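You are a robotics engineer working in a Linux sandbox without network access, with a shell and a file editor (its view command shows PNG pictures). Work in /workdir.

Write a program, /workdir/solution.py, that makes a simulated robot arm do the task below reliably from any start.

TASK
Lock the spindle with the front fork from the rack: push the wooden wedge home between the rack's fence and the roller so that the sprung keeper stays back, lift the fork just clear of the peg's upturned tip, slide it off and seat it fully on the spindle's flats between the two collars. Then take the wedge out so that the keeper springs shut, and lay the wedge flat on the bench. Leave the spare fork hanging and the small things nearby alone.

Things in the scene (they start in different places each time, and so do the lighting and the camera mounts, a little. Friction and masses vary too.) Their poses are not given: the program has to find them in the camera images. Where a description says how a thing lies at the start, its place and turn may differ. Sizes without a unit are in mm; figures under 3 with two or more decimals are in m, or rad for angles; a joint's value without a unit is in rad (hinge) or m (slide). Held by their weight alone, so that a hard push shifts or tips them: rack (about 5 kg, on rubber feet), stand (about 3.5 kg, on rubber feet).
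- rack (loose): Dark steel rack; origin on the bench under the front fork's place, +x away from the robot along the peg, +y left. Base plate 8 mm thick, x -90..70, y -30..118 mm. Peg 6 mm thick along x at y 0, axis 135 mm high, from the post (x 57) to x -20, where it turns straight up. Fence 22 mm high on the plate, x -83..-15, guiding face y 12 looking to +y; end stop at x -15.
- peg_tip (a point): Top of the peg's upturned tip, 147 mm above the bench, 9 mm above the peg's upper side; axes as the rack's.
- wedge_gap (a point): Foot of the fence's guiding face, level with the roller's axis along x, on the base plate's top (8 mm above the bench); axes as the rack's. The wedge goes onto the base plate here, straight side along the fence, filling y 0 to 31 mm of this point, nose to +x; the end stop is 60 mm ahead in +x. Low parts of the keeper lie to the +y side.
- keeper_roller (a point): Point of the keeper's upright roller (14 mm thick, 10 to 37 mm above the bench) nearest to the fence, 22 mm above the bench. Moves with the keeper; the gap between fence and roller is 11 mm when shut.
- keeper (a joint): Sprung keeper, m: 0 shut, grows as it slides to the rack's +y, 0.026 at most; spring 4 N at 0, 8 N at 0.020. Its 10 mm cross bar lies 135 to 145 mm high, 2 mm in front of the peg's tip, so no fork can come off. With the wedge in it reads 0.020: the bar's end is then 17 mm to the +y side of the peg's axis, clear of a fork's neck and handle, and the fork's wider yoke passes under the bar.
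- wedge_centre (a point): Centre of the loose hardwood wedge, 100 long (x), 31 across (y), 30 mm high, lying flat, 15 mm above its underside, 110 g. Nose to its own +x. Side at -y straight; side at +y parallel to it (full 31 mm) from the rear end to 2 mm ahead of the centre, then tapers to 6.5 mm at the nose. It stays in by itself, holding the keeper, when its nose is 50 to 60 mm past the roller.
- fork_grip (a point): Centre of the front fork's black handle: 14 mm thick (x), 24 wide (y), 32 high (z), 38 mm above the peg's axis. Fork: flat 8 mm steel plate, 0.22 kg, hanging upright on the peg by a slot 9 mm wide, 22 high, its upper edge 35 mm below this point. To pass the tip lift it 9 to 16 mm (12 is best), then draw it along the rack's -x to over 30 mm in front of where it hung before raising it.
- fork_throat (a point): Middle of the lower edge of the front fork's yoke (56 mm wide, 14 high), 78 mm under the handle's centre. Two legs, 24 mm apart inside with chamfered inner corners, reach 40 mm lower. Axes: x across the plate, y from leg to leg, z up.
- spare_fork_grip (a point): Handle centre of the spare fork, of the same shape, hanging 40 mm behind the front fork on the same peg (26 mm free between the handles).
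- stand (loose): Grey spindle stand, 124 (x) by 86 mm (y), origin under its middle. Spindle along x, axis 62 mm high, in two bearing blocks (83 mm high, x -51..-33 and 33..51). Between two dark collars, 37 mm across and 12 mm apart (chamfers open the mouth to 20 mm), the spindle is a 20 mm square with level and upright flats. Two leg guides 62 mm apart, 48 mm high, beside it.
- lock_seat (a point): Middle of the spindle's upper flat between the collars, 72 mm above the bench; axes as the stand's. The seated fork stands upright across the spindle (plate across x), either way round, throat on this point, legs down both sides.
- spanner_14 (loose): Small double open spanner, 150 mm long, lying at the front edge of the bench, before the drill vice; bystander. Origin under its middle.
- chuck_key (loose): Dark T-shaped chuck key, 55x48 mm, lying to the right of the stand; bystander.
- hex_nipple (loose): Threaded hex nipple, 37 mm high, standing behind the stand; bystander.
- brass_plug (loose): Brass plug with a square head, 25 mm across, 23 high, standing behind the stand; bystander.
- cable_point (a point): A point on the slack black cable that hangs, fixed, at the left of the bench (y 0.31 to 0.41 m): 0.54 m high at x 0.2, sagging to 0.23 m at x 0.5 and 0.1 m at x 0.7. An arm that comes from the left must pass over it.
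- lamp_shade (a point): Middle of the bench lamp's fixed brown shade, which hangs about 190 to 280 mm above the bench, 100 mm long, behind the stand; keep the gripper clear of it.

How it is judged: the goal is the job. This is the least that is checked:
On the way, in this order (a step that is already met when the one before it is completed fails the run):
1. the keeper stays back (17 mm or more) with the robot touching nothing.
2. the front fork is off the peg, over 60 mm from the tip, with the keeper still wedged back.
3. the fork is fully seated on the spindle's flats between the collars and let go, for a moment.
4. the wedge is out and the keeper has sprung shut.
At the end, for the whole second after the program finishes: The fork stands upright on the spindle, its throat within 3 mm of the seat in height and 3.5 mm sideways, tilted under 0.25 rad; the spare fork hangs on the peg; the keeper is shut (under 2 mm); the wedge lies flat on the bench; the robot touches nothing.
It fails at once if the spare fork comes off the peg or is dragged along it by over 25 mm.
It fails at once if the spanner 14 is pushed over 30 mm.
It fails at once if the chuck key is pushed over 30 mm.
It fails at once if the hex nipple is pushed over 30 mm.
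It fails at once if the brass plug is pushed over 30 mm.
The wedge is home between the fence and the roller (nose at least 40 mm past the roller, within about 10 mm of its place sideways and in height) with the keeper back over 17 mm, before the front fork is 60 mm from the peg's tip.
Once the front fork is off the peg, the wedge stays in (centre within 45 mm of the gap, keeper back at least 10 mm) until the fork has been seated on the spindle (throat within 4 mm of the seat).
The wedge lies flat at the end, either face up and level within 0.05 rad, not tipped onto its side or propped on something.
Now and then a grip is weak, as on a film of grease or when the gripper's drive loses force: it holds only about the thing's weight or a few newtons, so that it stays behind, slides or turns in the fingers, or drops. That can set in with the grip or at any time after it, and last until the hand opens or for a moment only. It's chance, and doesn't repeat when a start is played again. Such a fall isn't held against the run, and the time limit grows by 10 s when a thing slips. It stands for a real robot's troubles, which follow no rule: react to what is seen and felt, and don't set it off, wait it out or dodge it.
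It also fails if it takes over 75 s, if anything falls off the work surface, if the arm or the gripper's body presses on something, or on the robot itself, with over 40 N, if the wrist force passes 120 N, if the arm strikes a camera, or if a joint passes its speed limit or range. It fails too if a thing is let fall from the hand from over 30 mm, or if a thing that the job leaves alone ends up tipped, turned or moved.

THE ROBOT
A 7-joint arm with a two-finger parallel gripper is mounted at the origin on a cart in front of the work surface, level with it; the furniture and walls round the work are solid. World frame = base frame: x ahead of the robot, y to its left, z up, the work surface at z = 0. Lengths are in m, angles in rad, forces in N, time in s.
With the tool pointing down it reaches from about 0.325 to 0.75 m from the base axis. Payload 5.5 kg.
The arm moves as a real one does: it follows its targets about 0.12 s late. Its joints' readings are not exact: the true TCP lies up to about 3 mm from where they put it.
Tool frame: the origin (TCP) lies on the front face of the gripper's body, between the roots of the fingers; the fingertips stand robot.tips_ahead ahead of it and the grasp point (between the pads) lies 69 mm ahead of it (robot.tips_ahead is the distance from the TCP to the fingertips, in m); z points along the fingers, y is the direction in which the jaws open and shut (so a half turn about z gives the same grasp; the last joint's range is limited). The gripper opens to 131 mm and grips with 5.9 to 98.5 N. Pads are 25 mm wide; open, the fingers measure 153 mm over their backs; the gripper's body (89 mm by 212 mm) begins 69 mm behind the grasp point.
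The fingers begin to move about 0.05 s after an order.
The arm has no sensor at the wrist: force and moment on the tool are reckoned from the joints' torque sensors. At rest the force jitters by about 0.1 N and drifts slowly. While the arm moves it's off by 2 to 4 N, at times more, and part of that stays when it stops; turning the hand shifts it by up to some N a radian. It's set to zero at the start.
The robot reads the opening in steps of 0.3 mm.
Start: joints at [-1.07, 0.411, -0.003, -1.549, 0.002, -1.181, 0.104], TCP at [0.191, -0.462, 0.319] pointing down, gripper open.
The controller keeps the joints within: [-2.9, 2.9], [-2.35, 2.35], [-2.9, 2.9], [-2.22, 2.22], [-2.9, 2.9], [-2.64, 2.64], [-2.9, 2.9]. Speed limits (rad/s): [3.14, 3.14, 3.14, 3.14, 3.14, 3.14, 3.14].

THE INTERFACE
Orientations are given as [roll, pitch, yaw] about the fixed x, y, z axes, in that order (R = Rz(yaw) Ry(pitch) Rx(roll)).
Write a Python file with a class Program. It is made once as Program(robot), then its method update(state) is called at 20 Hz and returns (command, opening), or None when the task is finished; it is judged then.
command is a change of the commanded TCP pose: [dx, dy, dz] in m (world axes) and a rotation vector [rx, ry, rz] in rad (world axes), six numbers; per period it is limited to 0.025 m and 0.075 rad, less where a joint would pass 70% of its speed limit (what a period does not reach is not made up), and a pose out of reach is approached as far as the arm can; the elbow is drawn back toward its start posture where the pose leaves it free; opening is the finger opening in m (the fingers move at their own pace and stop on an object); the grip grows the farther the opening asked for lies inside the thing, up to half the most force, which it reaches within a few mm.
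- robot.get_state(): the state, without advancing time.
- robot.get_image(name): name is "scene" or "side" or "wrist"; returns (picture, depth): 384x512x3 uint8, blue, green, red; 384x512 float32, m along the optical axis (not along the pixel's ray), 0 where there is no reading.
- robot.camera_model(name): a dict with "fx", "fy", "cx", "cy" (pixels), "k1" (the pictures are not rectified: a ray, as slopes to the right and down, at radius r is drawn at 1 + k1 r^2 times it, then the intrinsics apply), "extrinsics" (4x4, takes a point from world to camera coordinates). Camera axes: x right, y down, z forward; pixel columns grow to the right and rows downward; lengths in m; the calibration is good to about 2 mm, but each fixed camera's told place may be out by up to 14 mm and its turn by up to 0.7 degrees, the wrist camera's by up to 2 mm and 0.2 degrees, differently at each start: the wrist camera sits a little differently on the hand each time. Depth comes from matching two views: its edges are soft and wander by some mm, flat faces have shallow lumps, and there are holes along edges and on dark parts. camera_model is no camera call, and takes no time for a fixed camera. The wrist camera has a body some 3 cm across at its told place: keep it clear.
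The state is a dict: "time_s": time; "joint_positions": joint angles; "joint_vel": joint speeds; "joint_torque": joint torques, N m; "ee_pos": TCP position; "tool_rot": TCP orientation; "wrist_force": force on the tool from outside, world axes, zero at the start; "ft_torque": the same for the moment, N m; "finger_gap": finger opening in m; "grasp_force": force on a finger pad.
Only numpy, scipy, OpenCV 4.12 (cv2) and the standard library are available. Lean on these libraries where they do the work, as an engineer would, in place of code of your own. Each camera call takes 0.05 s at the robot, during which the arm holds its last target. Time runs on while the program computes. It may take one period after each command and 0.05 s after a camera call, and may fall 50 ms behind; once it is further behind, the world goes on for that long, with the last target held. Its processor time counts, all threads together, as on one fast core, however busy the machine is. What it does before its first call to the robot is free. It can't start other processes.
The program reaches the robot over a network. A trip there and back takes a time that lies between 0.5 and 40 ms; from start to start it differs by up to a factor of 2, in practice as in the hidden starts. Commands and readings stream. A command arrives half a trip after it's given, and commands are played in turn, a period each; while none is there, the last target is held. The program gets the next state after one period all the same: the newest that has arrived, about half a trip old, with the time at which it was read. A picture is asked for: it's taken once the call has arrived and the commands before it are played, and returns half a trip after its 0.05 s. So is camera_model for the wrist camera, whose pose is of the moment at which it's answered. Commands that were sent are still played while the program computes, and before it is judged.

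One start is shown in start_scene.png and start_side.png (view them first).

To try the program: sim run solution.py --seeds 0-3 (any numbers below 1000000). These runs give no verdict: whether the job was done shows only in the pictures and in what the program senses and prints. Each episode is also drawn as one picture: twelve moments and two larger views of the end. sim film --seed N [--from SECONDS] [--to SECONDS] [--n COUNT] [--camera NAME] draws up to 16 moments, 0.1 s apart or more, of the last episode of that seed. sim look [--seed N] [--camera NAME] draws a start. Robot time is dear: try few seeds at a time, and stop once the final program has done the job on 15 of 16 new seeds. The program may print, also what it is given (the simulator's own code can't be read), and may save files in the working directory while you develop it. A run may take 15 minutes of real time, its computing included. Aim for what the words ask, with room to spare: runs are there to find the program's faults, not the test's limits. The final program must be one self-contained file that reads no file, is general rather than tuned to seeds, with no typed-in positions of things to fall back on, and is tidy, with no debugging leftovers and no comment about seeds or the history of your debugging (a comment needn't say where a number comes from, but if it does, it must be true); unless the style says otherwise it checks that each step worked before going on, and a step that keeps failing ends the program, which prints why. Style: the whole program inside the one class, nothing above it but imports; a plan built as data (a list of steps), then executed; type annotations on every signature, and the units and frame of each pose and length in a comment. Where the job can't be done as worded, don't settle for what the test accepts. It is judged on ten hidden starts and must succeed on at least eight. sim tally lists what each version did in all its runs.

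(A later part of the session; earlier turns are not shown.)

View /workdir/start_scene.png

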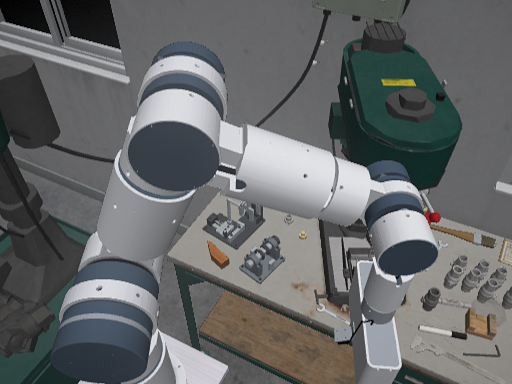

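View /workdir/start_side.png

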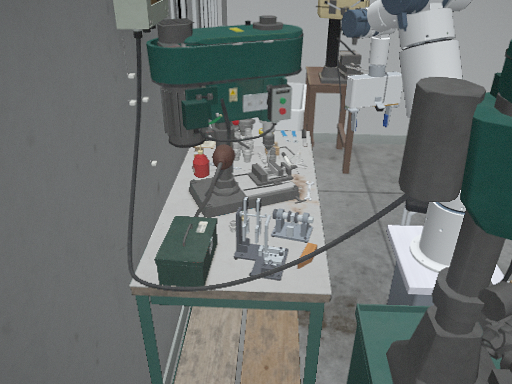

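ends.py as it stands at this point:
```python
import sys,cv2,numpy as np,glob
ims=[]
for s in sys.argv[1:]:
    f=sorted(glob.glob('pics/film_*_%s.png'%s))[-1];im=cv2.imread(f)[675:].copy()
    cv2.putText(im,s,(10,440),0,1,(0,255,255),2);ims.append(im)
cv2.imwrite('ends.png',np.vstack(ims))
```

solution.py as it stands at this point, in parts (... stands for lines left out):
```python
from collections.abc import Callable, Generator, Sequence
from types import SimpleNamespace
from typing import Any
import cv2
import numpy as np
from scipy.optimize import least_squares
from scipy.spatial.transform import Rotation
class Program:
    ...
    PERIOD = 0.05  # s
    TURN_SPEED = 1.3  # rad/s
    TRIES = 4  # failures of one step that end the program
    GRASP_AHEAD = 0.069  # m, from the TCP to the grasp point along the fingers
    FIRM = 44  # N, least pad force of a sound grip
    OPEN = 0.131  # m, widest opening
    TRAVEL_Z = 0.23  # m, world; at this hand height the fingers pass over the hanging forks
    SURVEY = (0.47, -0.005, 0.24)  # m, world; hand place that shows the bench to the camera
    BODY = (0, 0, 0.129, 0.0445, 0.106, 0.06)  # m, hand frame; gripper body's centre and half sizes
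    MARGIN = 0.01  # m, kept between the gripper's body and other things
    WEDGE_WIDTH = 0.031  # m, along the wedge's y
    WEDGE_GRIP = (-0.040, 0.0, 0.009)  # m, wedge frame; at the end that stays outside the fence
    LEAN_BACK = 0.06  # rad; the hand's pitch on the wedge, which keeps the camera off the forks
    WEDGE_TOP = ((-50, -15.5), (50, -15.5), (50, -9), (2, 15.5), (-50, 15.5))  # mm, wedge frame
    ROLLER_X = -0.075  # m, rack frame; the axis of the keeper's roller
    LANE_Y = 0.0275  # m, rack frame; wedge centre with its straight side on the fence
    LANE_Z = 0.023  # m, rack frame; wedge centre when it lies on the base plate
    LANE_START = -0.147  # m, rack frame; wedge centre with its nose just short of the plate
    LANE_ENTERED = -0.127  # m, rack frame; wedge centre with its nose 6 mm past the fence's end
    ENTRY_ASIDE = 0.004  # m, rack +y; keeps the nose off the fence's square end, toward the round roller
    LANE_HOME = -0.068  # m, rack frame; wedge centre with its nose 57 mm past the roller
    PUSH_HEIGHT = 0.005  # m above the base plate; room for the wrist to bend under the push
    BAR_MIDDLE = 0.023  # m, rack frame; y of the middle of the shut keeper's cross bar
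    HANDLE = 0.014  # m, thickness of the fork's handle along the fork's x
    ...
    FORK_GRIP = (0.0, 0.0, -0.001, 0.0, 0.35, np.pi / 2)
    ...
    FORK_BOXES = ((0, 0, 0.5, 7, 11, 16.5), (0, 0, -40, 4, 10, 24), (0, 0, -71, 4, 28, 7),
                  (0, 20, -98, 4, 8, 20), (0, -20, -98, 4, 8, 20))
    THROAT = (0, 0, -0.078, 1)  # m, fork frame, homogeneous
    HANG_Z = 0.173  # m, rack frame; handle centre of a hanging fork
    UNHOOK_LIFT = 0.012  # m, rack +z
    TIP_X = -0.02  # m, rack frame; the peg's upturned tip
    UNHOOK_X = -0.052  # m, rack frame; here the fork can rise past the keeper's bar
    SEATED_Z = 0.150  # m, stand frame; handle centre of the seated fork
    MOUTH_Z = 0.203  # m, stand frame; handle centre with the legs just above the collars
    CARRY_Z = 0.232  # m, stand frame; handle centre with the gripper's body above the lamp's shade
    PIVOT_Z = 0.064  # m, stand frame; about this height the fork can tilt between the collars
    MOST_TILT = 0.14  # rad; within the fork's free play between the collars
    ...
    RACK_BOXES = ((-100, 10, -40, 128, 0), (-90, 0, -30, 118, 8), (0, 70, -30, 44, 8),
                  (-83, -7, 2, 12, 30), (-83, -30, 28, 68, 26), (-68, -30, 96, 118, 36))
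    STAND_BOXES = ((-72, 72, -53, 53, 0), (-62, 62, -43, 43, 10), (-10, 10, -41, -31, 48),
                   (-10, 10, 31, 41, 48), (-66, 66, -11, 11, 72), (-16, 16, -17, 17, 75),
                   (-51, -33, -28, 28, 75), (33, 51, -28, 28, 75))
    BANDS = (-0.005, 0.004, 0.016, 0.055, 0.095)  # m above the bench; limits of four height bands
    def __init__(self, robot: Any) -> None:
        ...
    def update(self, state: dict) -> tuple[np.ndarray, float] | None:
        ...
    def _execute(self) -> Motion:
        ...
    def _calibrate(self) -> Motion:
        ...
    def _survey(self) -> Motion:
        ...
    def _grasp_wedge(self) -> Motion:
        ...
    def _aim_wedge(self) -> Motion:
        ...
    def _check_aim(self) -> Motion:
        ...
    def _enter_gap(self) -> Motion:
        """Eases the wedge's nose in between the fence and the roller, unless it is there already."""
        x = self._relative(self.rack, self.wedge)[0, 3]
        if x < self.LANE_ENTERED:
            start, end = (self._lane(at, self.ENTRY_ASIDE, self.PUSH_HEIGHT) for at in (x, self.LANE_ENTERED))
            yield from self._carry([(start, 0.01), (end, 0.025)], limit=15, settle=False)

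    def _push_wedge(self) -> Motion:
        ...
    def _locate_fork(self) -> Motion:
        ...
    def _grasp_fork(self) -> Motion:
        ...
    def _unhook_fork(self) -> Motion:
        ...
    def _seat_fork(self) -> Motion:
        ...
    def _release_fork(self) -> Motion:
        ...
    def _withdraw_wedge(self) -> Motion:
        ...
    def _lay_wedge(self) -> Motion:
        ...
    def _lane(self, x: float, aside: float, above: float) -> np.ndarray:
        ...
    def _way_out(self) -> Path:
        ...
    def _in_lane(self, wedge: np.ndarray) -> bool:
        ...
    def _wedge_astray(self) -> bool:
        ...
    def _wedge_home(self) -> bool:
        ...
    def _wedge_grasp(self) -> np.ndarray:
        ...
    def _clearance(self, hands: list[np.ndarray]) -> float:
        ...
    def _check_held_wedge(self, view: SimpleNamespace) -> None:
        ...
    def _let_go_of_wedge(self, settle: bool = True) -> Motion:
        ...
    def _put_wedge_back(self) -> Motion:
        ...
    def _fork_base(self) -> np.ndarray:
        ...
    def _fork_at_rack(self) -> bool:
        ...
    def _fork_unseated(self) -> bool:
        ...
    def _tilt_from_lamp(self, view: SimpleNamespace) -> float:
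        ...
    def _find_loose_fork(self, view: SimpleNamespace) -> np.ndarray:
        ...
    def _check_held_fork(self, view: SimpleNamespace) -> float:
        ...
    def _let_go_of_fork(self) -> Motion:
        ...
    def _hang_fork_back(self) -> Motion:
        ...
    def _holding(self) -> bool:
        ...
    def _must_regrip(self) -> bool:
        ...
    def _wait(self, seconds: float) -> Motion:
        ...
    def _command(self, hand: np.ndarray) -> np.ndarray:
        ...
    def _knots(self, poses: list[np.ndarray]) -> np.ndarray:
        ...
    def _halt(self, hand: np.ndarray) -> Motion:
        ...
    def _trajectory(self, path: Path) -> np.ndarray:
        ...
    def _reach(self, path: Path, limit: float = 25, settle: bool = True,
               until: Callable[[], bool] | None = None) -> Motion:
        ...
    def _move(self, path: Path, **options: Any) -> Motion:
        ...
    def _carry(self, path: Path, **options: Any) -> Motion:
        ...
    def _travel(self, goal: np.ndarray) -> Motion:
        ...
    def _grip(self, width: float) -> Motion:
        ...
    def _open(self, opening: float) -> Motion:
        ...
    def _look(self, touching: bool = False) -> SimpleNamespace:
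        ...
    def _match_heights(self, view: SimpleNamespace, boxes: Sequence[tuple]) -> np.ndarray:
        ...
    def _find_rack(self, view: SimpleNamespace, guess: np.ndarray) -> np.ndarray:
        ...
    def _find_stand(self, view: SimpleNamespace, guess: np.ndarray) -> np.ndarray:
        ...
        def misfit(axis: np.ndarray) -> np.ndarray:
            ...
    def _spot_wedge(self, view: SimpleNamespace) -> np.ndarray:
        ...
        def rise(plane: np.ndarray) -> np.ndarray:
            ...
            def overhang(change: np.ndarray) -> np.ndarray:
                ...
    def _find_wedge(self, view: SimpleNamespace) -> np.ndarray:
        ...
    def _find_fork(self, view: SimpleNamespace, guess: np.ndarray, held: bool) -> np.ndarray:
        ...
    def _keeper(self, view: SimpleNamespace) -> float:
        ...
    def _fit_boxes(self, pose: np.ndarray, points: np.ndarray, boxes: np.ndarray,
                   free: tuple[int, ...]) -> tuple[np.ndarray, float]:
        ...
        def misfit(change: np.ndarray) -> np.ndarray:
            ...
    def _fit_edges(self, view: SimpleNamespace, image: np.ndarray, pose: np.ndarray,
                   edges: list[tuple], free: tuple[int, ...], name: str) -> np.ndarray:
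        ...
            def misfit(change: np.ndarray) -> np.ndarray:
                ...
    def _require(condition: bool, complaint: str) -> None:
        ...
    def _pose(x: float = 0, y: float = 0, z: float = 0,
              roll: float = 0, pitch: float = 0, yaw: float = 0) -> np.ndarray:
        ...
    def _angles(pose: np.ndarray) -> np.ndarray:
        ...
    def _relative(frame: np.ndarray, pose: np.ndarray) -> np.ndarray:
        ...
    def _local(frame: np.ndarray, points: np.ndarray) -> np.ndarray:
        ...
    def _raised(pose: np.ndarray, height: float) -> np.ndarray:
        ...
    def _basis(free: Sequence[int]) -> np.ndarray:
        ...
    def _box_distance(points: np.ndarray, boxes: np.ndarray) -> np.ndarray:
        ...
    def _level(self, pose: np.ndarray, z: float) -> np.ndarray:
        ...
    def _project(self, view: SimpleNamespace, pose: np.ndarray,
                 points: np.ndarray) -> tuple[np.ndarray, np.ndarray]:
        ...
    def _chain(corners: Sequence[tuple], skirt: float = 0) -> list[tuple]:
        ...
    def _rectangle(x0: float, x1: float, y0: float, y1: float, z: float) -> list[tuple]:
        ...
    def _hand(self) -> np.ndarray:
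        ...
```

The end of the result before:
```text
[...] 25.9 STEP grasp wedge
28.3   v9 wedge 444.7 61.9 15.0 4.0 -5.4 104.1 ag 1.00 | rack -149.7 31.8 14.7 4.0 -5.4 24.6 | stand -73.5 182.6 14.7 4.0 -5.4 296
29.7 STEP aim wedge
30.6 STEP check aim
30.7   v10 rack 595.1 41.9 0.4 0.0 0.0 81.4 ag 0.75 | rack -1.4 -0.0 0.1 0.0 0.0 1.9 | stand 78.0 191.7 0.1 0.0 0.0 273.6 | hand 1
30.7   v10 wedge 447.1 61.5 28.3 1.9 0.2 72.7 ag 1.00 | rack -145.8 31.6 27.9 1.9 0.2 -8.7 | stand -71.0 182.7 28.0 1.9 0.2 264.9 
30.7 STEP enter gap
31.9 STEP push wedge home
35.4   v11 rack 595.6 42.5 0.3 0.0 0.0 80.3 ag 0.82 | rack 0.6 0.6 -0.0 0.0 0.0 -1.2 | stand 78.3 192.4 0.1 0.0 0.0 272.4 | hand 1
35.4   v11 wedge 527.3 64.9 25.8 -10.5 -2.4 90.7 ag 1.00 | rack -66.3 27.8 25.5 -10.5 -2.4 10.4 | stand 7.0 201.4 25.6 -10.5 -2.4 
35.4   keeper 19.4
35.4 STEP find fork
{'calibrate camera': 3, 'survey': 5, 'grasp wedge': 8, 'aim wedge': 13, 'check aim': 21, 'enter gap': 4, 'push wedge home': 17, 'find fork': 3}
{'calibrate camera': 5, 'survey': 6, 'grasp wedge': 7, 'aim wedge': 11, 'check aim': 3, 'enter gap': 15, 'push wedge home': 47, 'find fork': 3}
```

```bash
cd /workdir && python3 - <<'EOF'
s=open('solution.py').read()
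a="(end, 0.025)], limit=15, settle=False)"
assert s.count(a)==1
open('solution.py','w').write(s.replace(a,"(end, 0.025)], limit=12)"))
EOF
md5sum solution.py; sim run solution.py --seeds 700-703; python3 ends.py 700 701 702 703
```

View /workdir/ends.png

```text
706fed951162c5ae4a24153c582fad01  solution.py
seed 700: ran (54.98 s, 1.27 s of it while the program computed)
  peaks (forces smoothed over 0.04 s; joint_speed as a share of its limit): {'wrist_N': 19.52, 'joint_speed': 0.44}
  printed:
    9.0 s: 'aim wedge' failed: the grip has gone weak
    15.5 s: 'check aim' failed: the wedge is not square between the pads
    Done after 53.7 s.
seed 701: ran (50.23 s, 0.81 s of it while the program computed)
  peaks (forces smoothed over 0.04 s; joint_speed as a share of its limit): {'wrist_N': 19.27, 'joint_speed': 0.35}
  printed:
    35.1 s: 'withdraw wedge' failed: the grip has gone weak
    39.6 s: 'withdraw wedge' failed: the grip has gone weak
    Done after 48.9 s.
seed 702: ran (42.0 s, 0.82 s of it while the program computed)
  peaks (forces smoothed over 0.04 s; joint_speed as a share of its limit): {'wrist_N': 17.71, 'joint_speed': 0.45}
  printed:
    Done after 40.7 s.
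seed 703: ran (47.73 s, 0.81 s of it while the program computed)
  peaks (forces smoothed over 0.04 s; joint_speed as a share of its limit): {'wrist_N': 19.73, 'joint_speed': 0.44}
  printed:
    36.6 s: 'withdraw wedge' failed: the grip has gone weak
    Done after 46.4 s.
seed 700 drawn, picture: /workdir/pics/film_100_700.png
seed 701 drawn, picture: /workdir/pics/film_100_701.png
seed 702 drawn, picture: /workdir/pics/film_100_702.png
seed 703 drawn, picture: /workdir/pics/film_100_703.png
4 run
```

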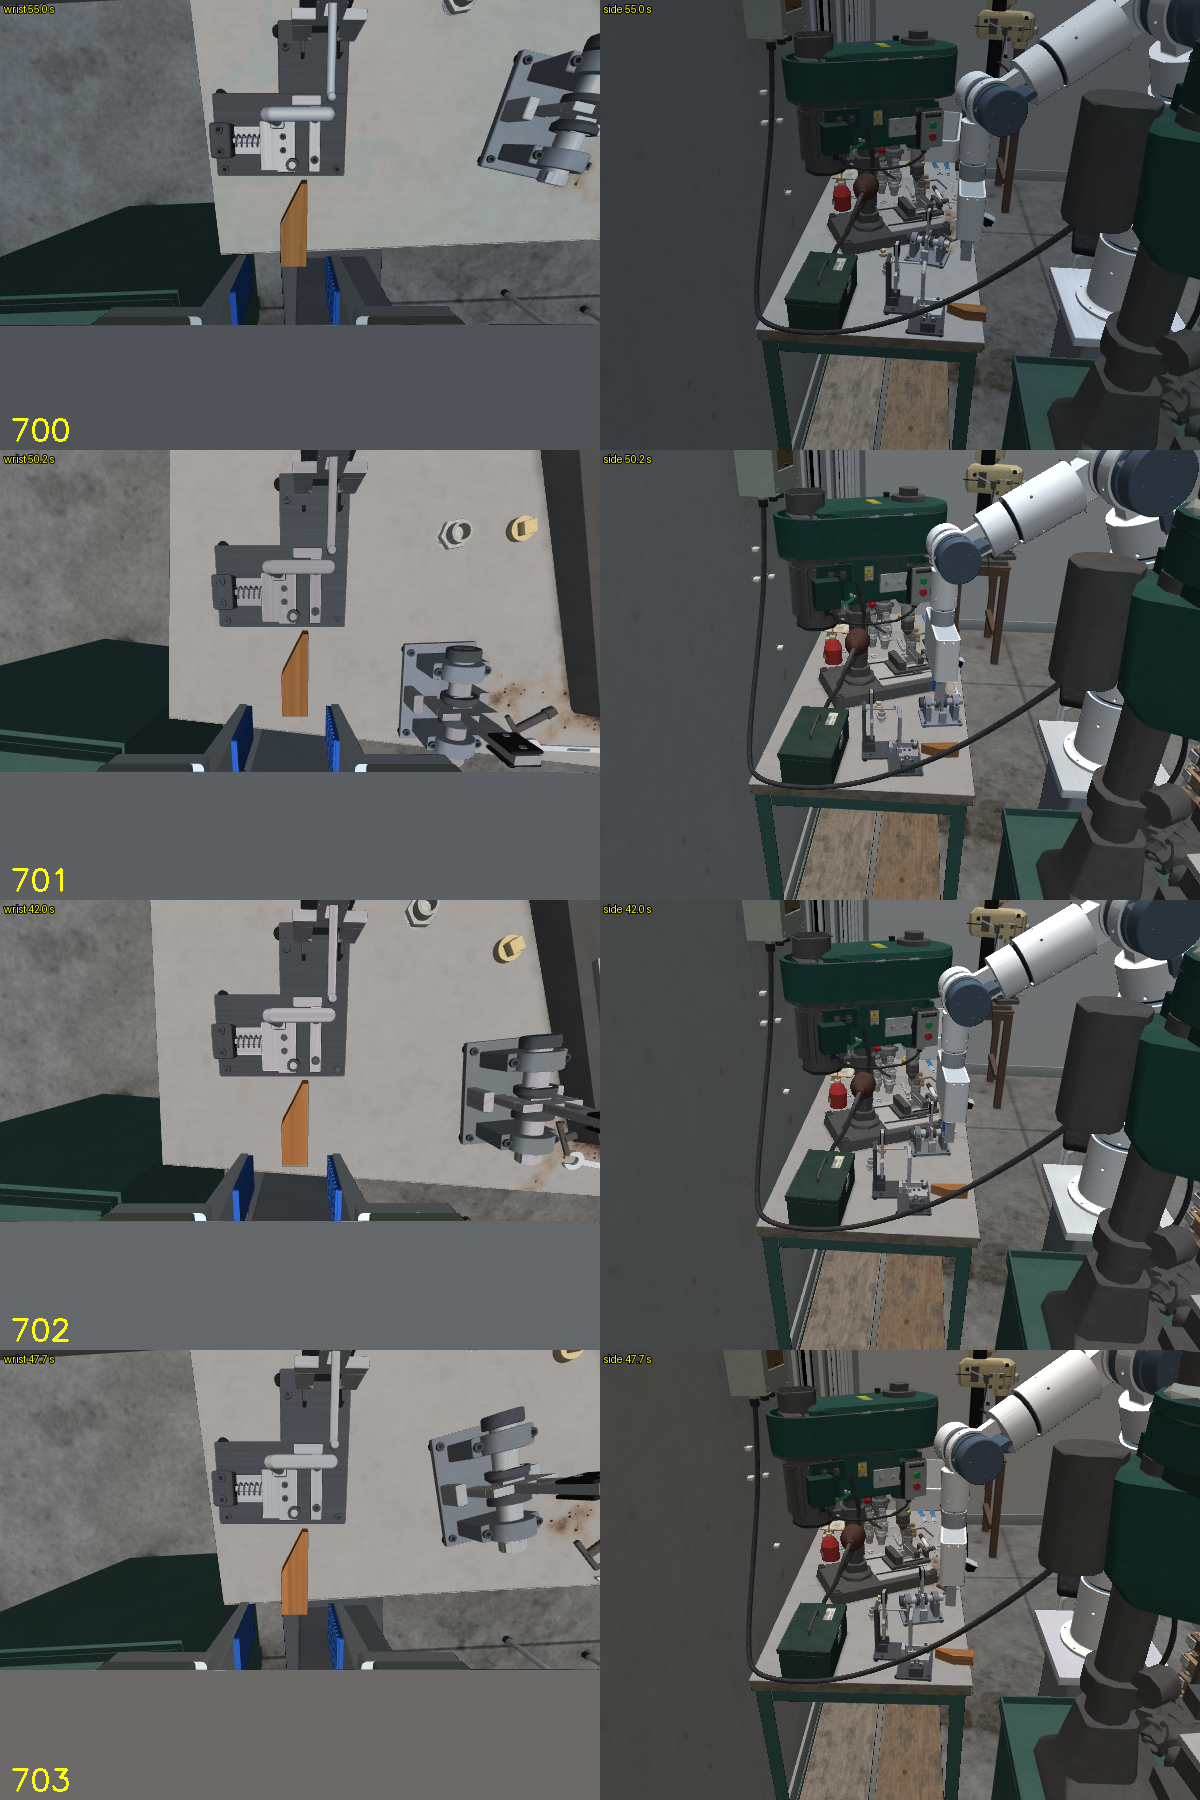

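```bash
cd /workdir && sim run solution.py --seeds 704-707; python3 ends.py 704 705 706 707
```

View /workdir/ends.png

```text
seed 704: ran (51.15 s, 1.2 s of it while the program computed)
  peaks (forces smoothed over 0.04 s; joint_speed as a share of its limit): {'wrist_N': 21.97, 'joint_speed': 0.51}
  printed:
    11.8 s: 'check aim' failed: the wedge is not square between the pads
    Done after 49.9 s.
seed 705: ran (41.9 s, 0.82 s of it while the program computed)
  peaks (forces smoothed over 0.04 s; joint_speed as a share of its limit): {'wrist_N': 18.74, 'joint_speed': 0.42}
  printed:
    Done after 40.6 s.
seed 706: ran (41.77 s, 0.77 s of it while the program computed)
  peaks (forces smoothed over 0.04 s; joint_speed as a share of its limit): {'wrist_N': 16.92, 'joint_speed': 0.35}
  printed:
    Done after 40.5 s.
seed 707: ran (46.43 s, 0.79 s of it while the program computed)
  peaks (forces smoothed over 0.04 s; joint_speed as a share of its limit): {'wrist_N': 15.45, 'joint_speed': 0.42}
  printed:
    35.0 s: 'withdraw wedge' failed: the grip has gone weak
    Done after 45.1 s.
seed 704 drawn, picture: /workdir/pics/film_104_704.png
seed 705 drawn, picture: /workdir/pics/film_104_705.png
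seed 706 drawn, picture: /workdir/pics/film_104_706.png
seed 707 drawn, picture: /workdir/pics/film_104_707.png
4 run
```

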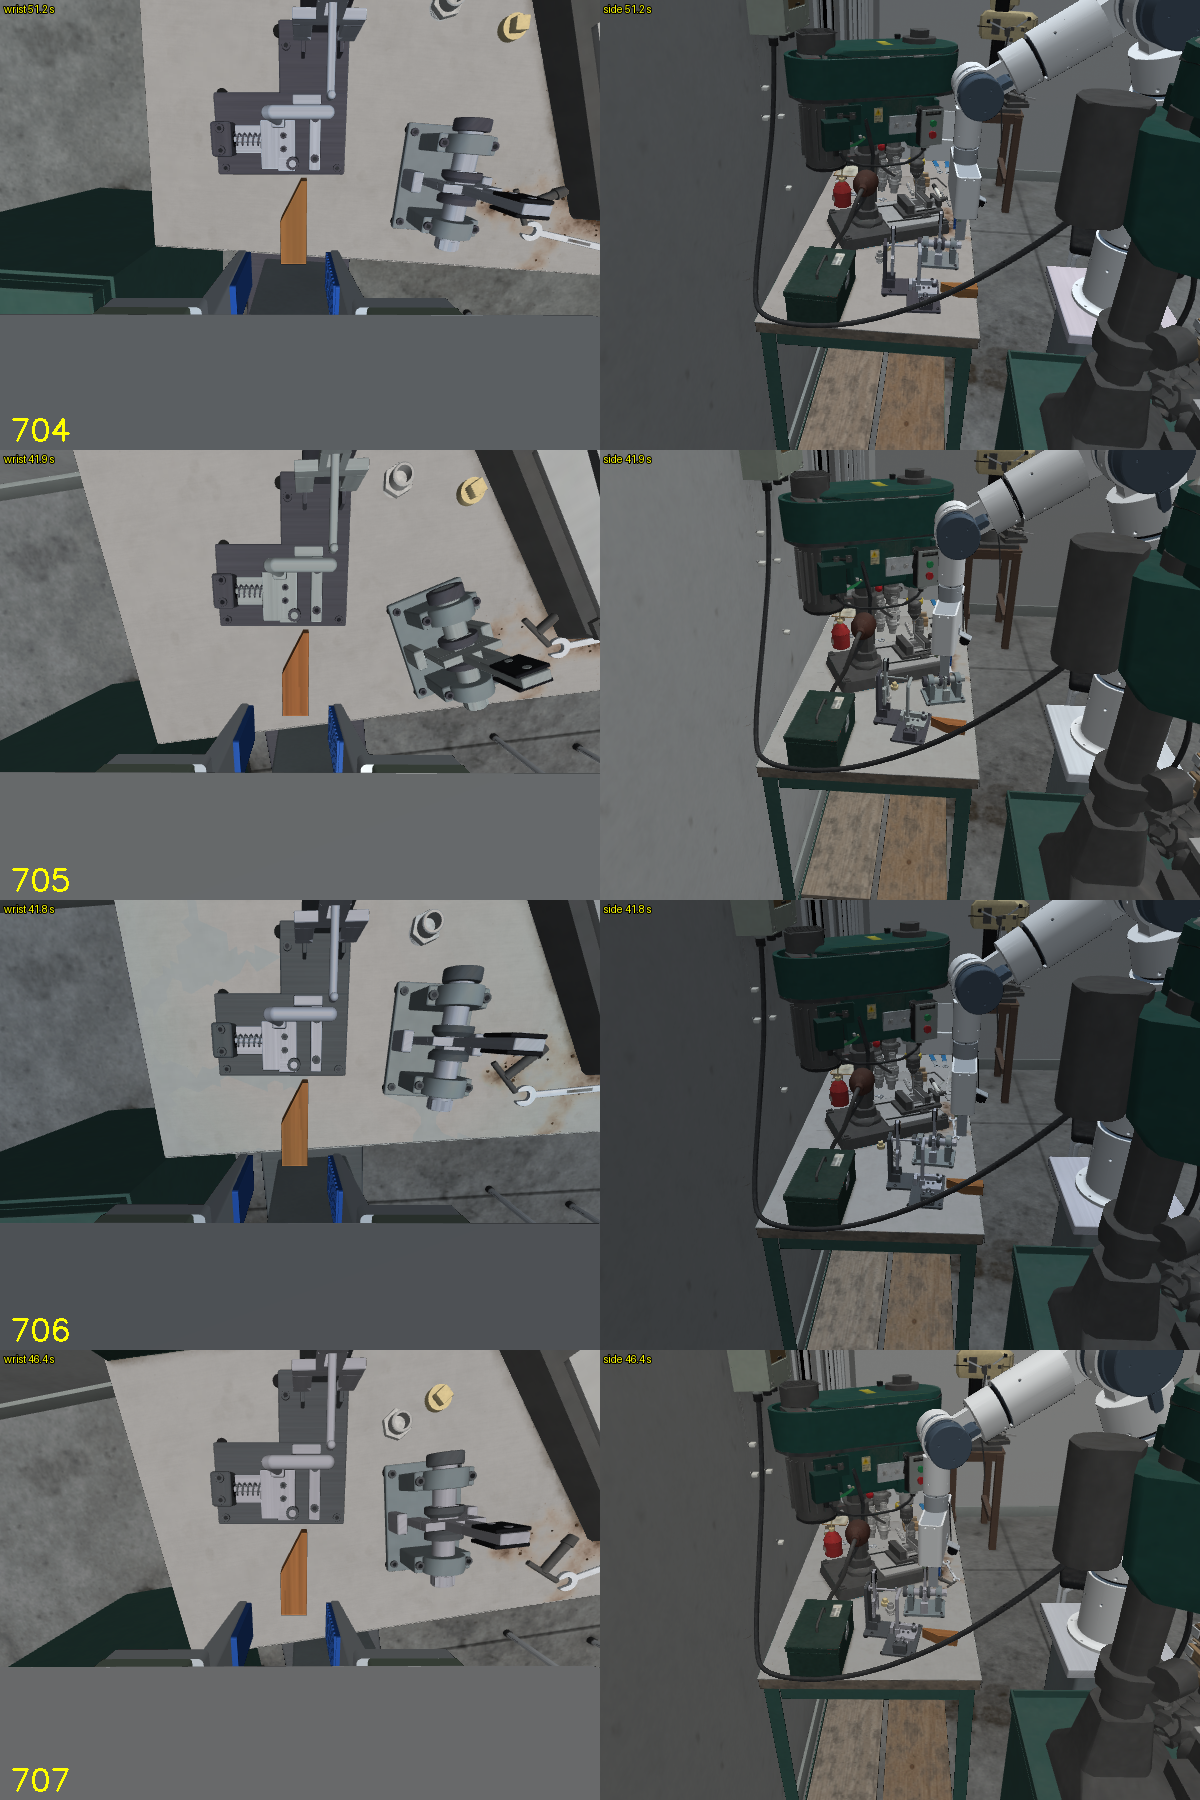

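```bash
cd /workdir && sim run solution.py --seeds 708-711; python3 ends.py 708 709 710 711
```

View /workdir/ends.png

```text
seed 708: ran (54.04 s, 0.99 s of it while the program computed)
  peaks (forces smoothed over 0.04 s; joint_speed as a share of its limit): {'wrist_N': 16.26, 'joint_speed': 0.42}
  printed:
    22.7 s: 'unhook fork' failed: the grip has gone weak
    28.0 s: 'unhook fork' failed: the grip has gone weak
    Done after 52.7 s.
seed 709: ran (46.95 s, 0.86 s of it while the program computed)
  peaks (forces smoothed over 0.04 s; joint_speed as a share of its limit): {'wrist_N': 18.39, 'joint_speed': 0.4}
  printed:
    36.4 s: 'withdraw wedge' failed: the grip has gone weak
    Done after 45.6 s.
seed 710: ran (41.93 s, 0.8 s of it while the program computed)
  peaks (forces smoothed over 0.04 s; joint_speed as a share of its limit): {'wrist_N': 19.15, 'joint_speed': 0.43}
  printed:
    Done after 40.6 s.
seed 711: ran (41.75 s, 0.82 s of it while the program computed)
  peaks (forces smoothed over 0.04 s; joint_speed as a share of its limit): {'wrist_N': 17.06, 'joint_speed': 0.43}
  printed:
    Done after 40.5 s.
seed 708 drawn, picture: /workdir/pics/film_108_708.png
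seed 709 drawn, picture: /workdir/pics/film_108_709.png
seed 710 drawn, picture: /workdir/pics/film_108_710.png
seed 711 drawn, picture: /workdir/pics/film_108_711.png
4 run
```

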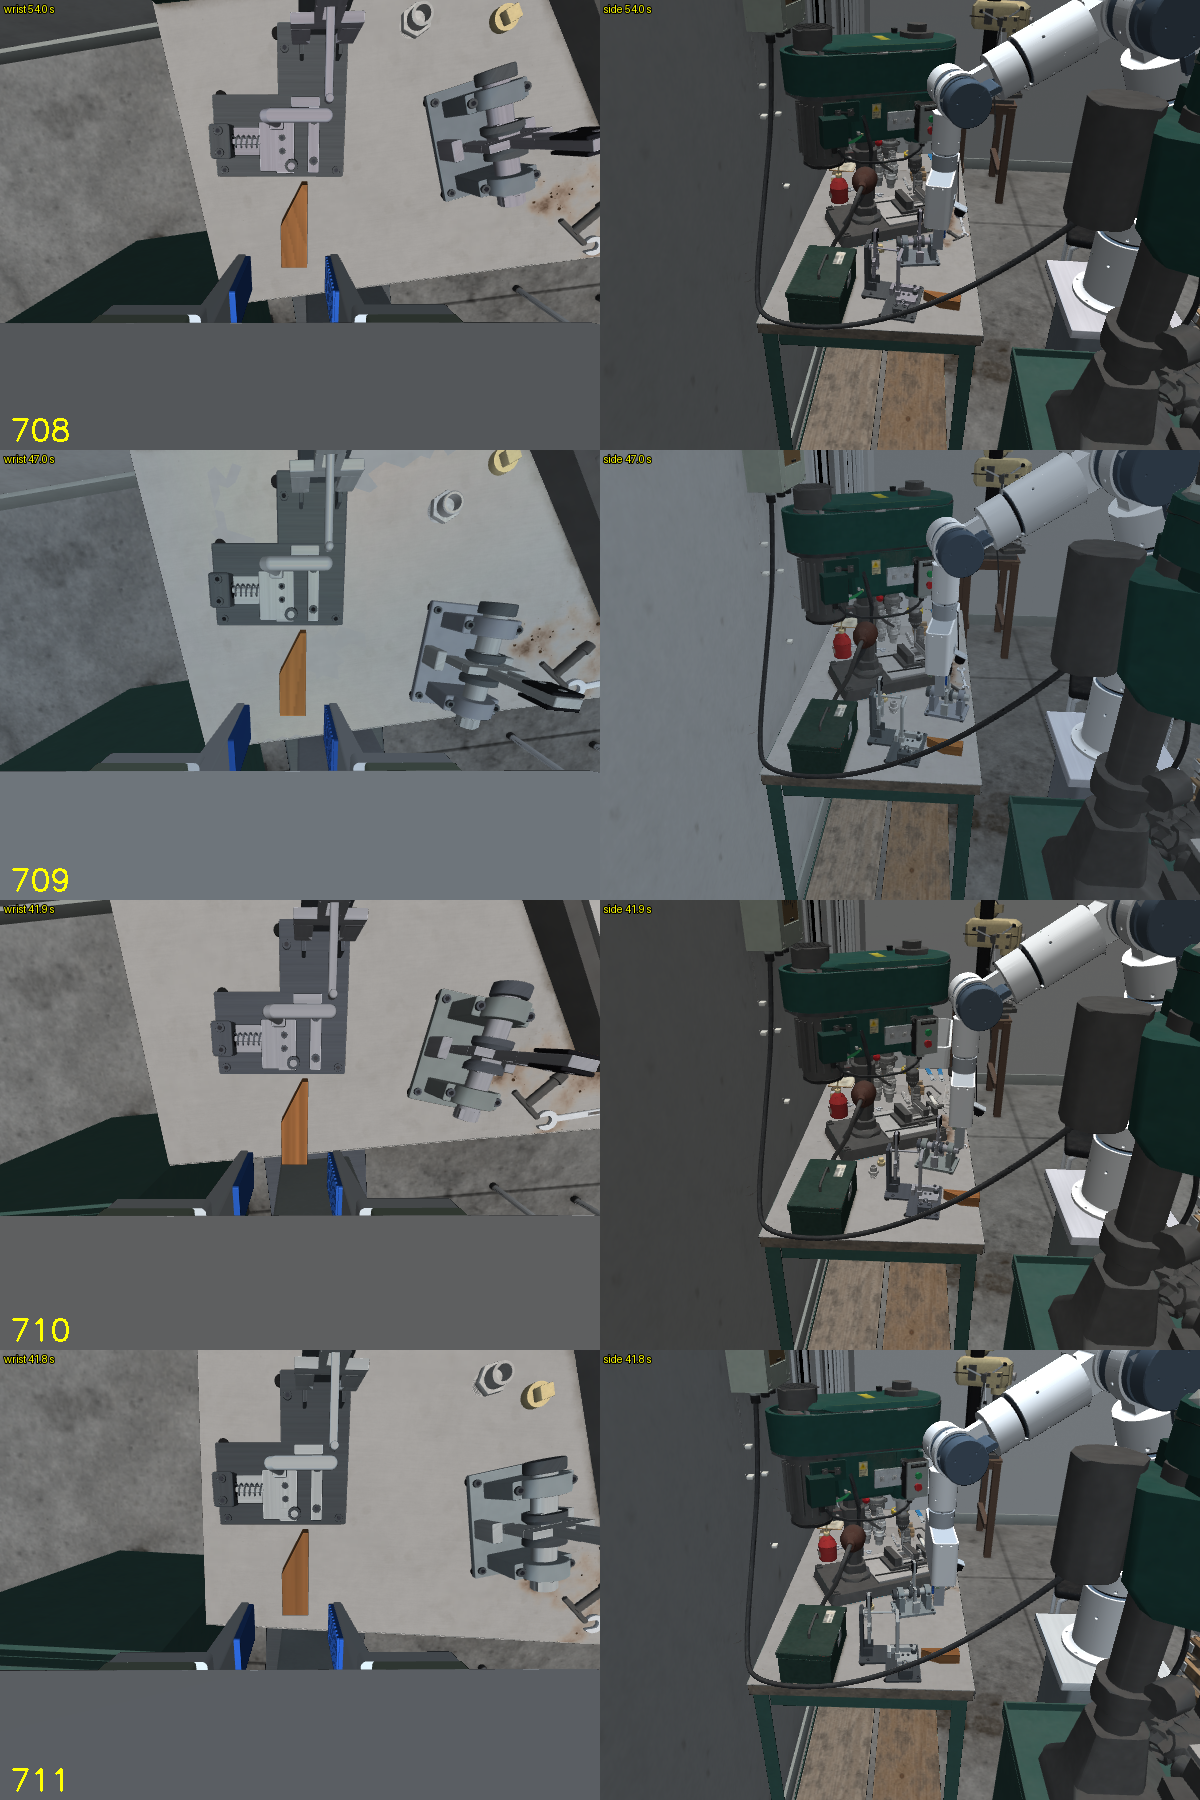

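```bash
cd /workdir && sim run solution.py --seeds 712-715; python3 ends.py 712 713 714 715; md5sum solution.py; sim tally
```

View /workdir/ends.png

```text
seed 712: ran (42.01 s, 0.84 s of it while the program computed)
  peaks (forces smoothed over 0.04 s; joint_speed as a share of its limit): {'wrist_N': 20.07, 'joint_speed': 0.43}
  printed:
    Done after 40.7 s.
seed 713: ran (48.93 s, 0.82 s of it while the program computed)
  peaks (forces smoothed over 0.04 s; joint_speed as a share of its limit): {'wrist_N': 19.35, 'joint_speed': 0.43}
  printed:
    11.4 s: 'enter gap' failed: the grip has gone weak
    11.8 s: 'aim wedge' failed: the grip has gone weak
    Done after 47.6 s.
seed 714: ran (51.08 s, 1.25 s of it while the program computed)
  peaks (forces smoothed over 0.04 s; joint_speed as a share of its limit): {'wrist_N': 17.34, 'joint_speed': 0.55}
  printed:
    11.8 s: 'check aim' failed: the wedge is not square between the pads
    Done after 49.8 s.
seed 715: ran (46.28 s, 0.79 s of it while the program computed)
  peaks (forces smoothed over 0.04 s; joint_speed as a share of its limit): {'wrist_N': 16.8, 'joint_speed': 0.41}
  printed:
    8.9 s: 'aim wedge' failed: the grip has gone weak
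    Done after 45.0 s.
seed 712 drawn, picture: /workdir/pics/film_112_712.png
seed 713 drawn, picture: /workdir/pics/film_112_713.png
seed 714 drawn, picture: /workdir/pics/film_112_714.png
seed 715 drawn, picture: /workdir/pics/film_112_715.png
4 run
706fed951162c5ae4a24153c582fad01  solution.py
versions 1-18: 51 runs
version 19, solution.py: 12 runs, on seeds 300-311; peak wrist force 31 N, highest fall 0 mm, largest shift of a thing to be left alone 0 mm
version 20, dbg.py: 2 runs, on seeds 307,311; peak wrist force 20 N, highest fall 0 mm, largest shift of a thing to be left alone 0 mm
version 21, solution.py: 12 runs, on seeds 400-411; peak wrist force 42 N, highest fall 1 mm, largest shift of a thing to be left alone 31 mm
version 22, dbg.py: 1 runs, on seeds 410; peak wrist force 3 N, highest fall 0 mm, largest shift of a thing to be left alone 0 mm
version 23, ff.py: 1 runs, on seeds 410; peak wrist force 38 N, highest fall 4 mm, largest shift of a thing to be left alone 0 mm
version 24, solution.py: 8 runs, on seeds 500-507; peak wrist force 25 N, highest fall 0 mm, largest shift of a thing to be left alone 0 mm
version 25, dbg.py: 1 runs, on seeds 507; peak wrist force 2 N, highest fall 0 mm, largest shift of a thing to be left alone 0 mm
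version 26, solution.py: 4 runs, on seeds 600-603; peak wrist force 36 N, highest fall 1 mm, largest shift of a thing to be left alone 0 mm
version 27, dbg.py: 1 runs, on seeds 600; peak wrist force 17 N, highest fall 0 mm, largest shift of a thing to be left alone 0 mm
version 28, fg.py: 1 runs, on seeds 600; peak wrist force 33 N, highest fall 0 mm, largest shift of a thing to be left alone 0 mm
version 29, fh.py: 2 runs, on seeds 9,600; peak wrist force 45 N, highest fall 2 mm, largest shift of a thing to be left alone 0 mm
version 30, solution.py as it stands: 16 runs, on seeds 700-715; peak wrist force 22 N, highest fall 0 mm, largest shift of a thing to be left alone 0 mm
```

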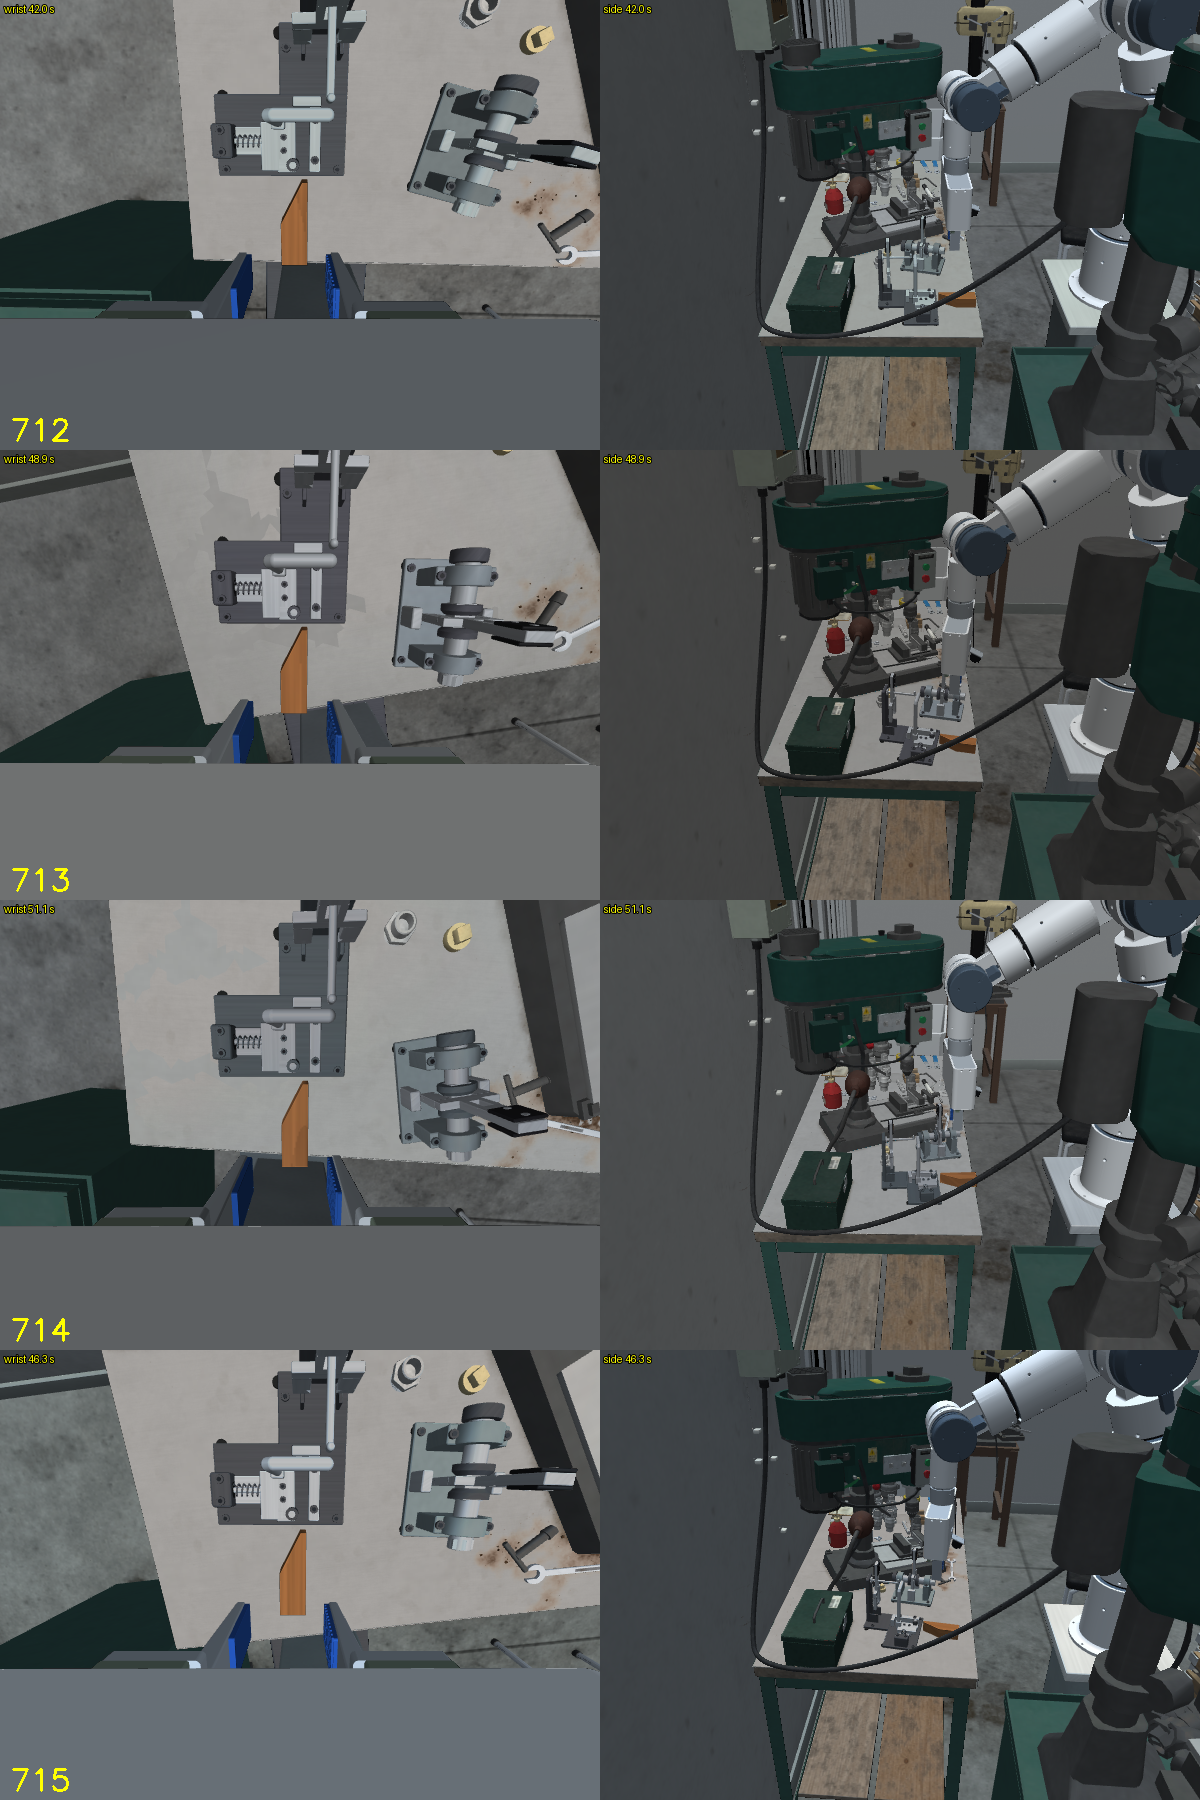

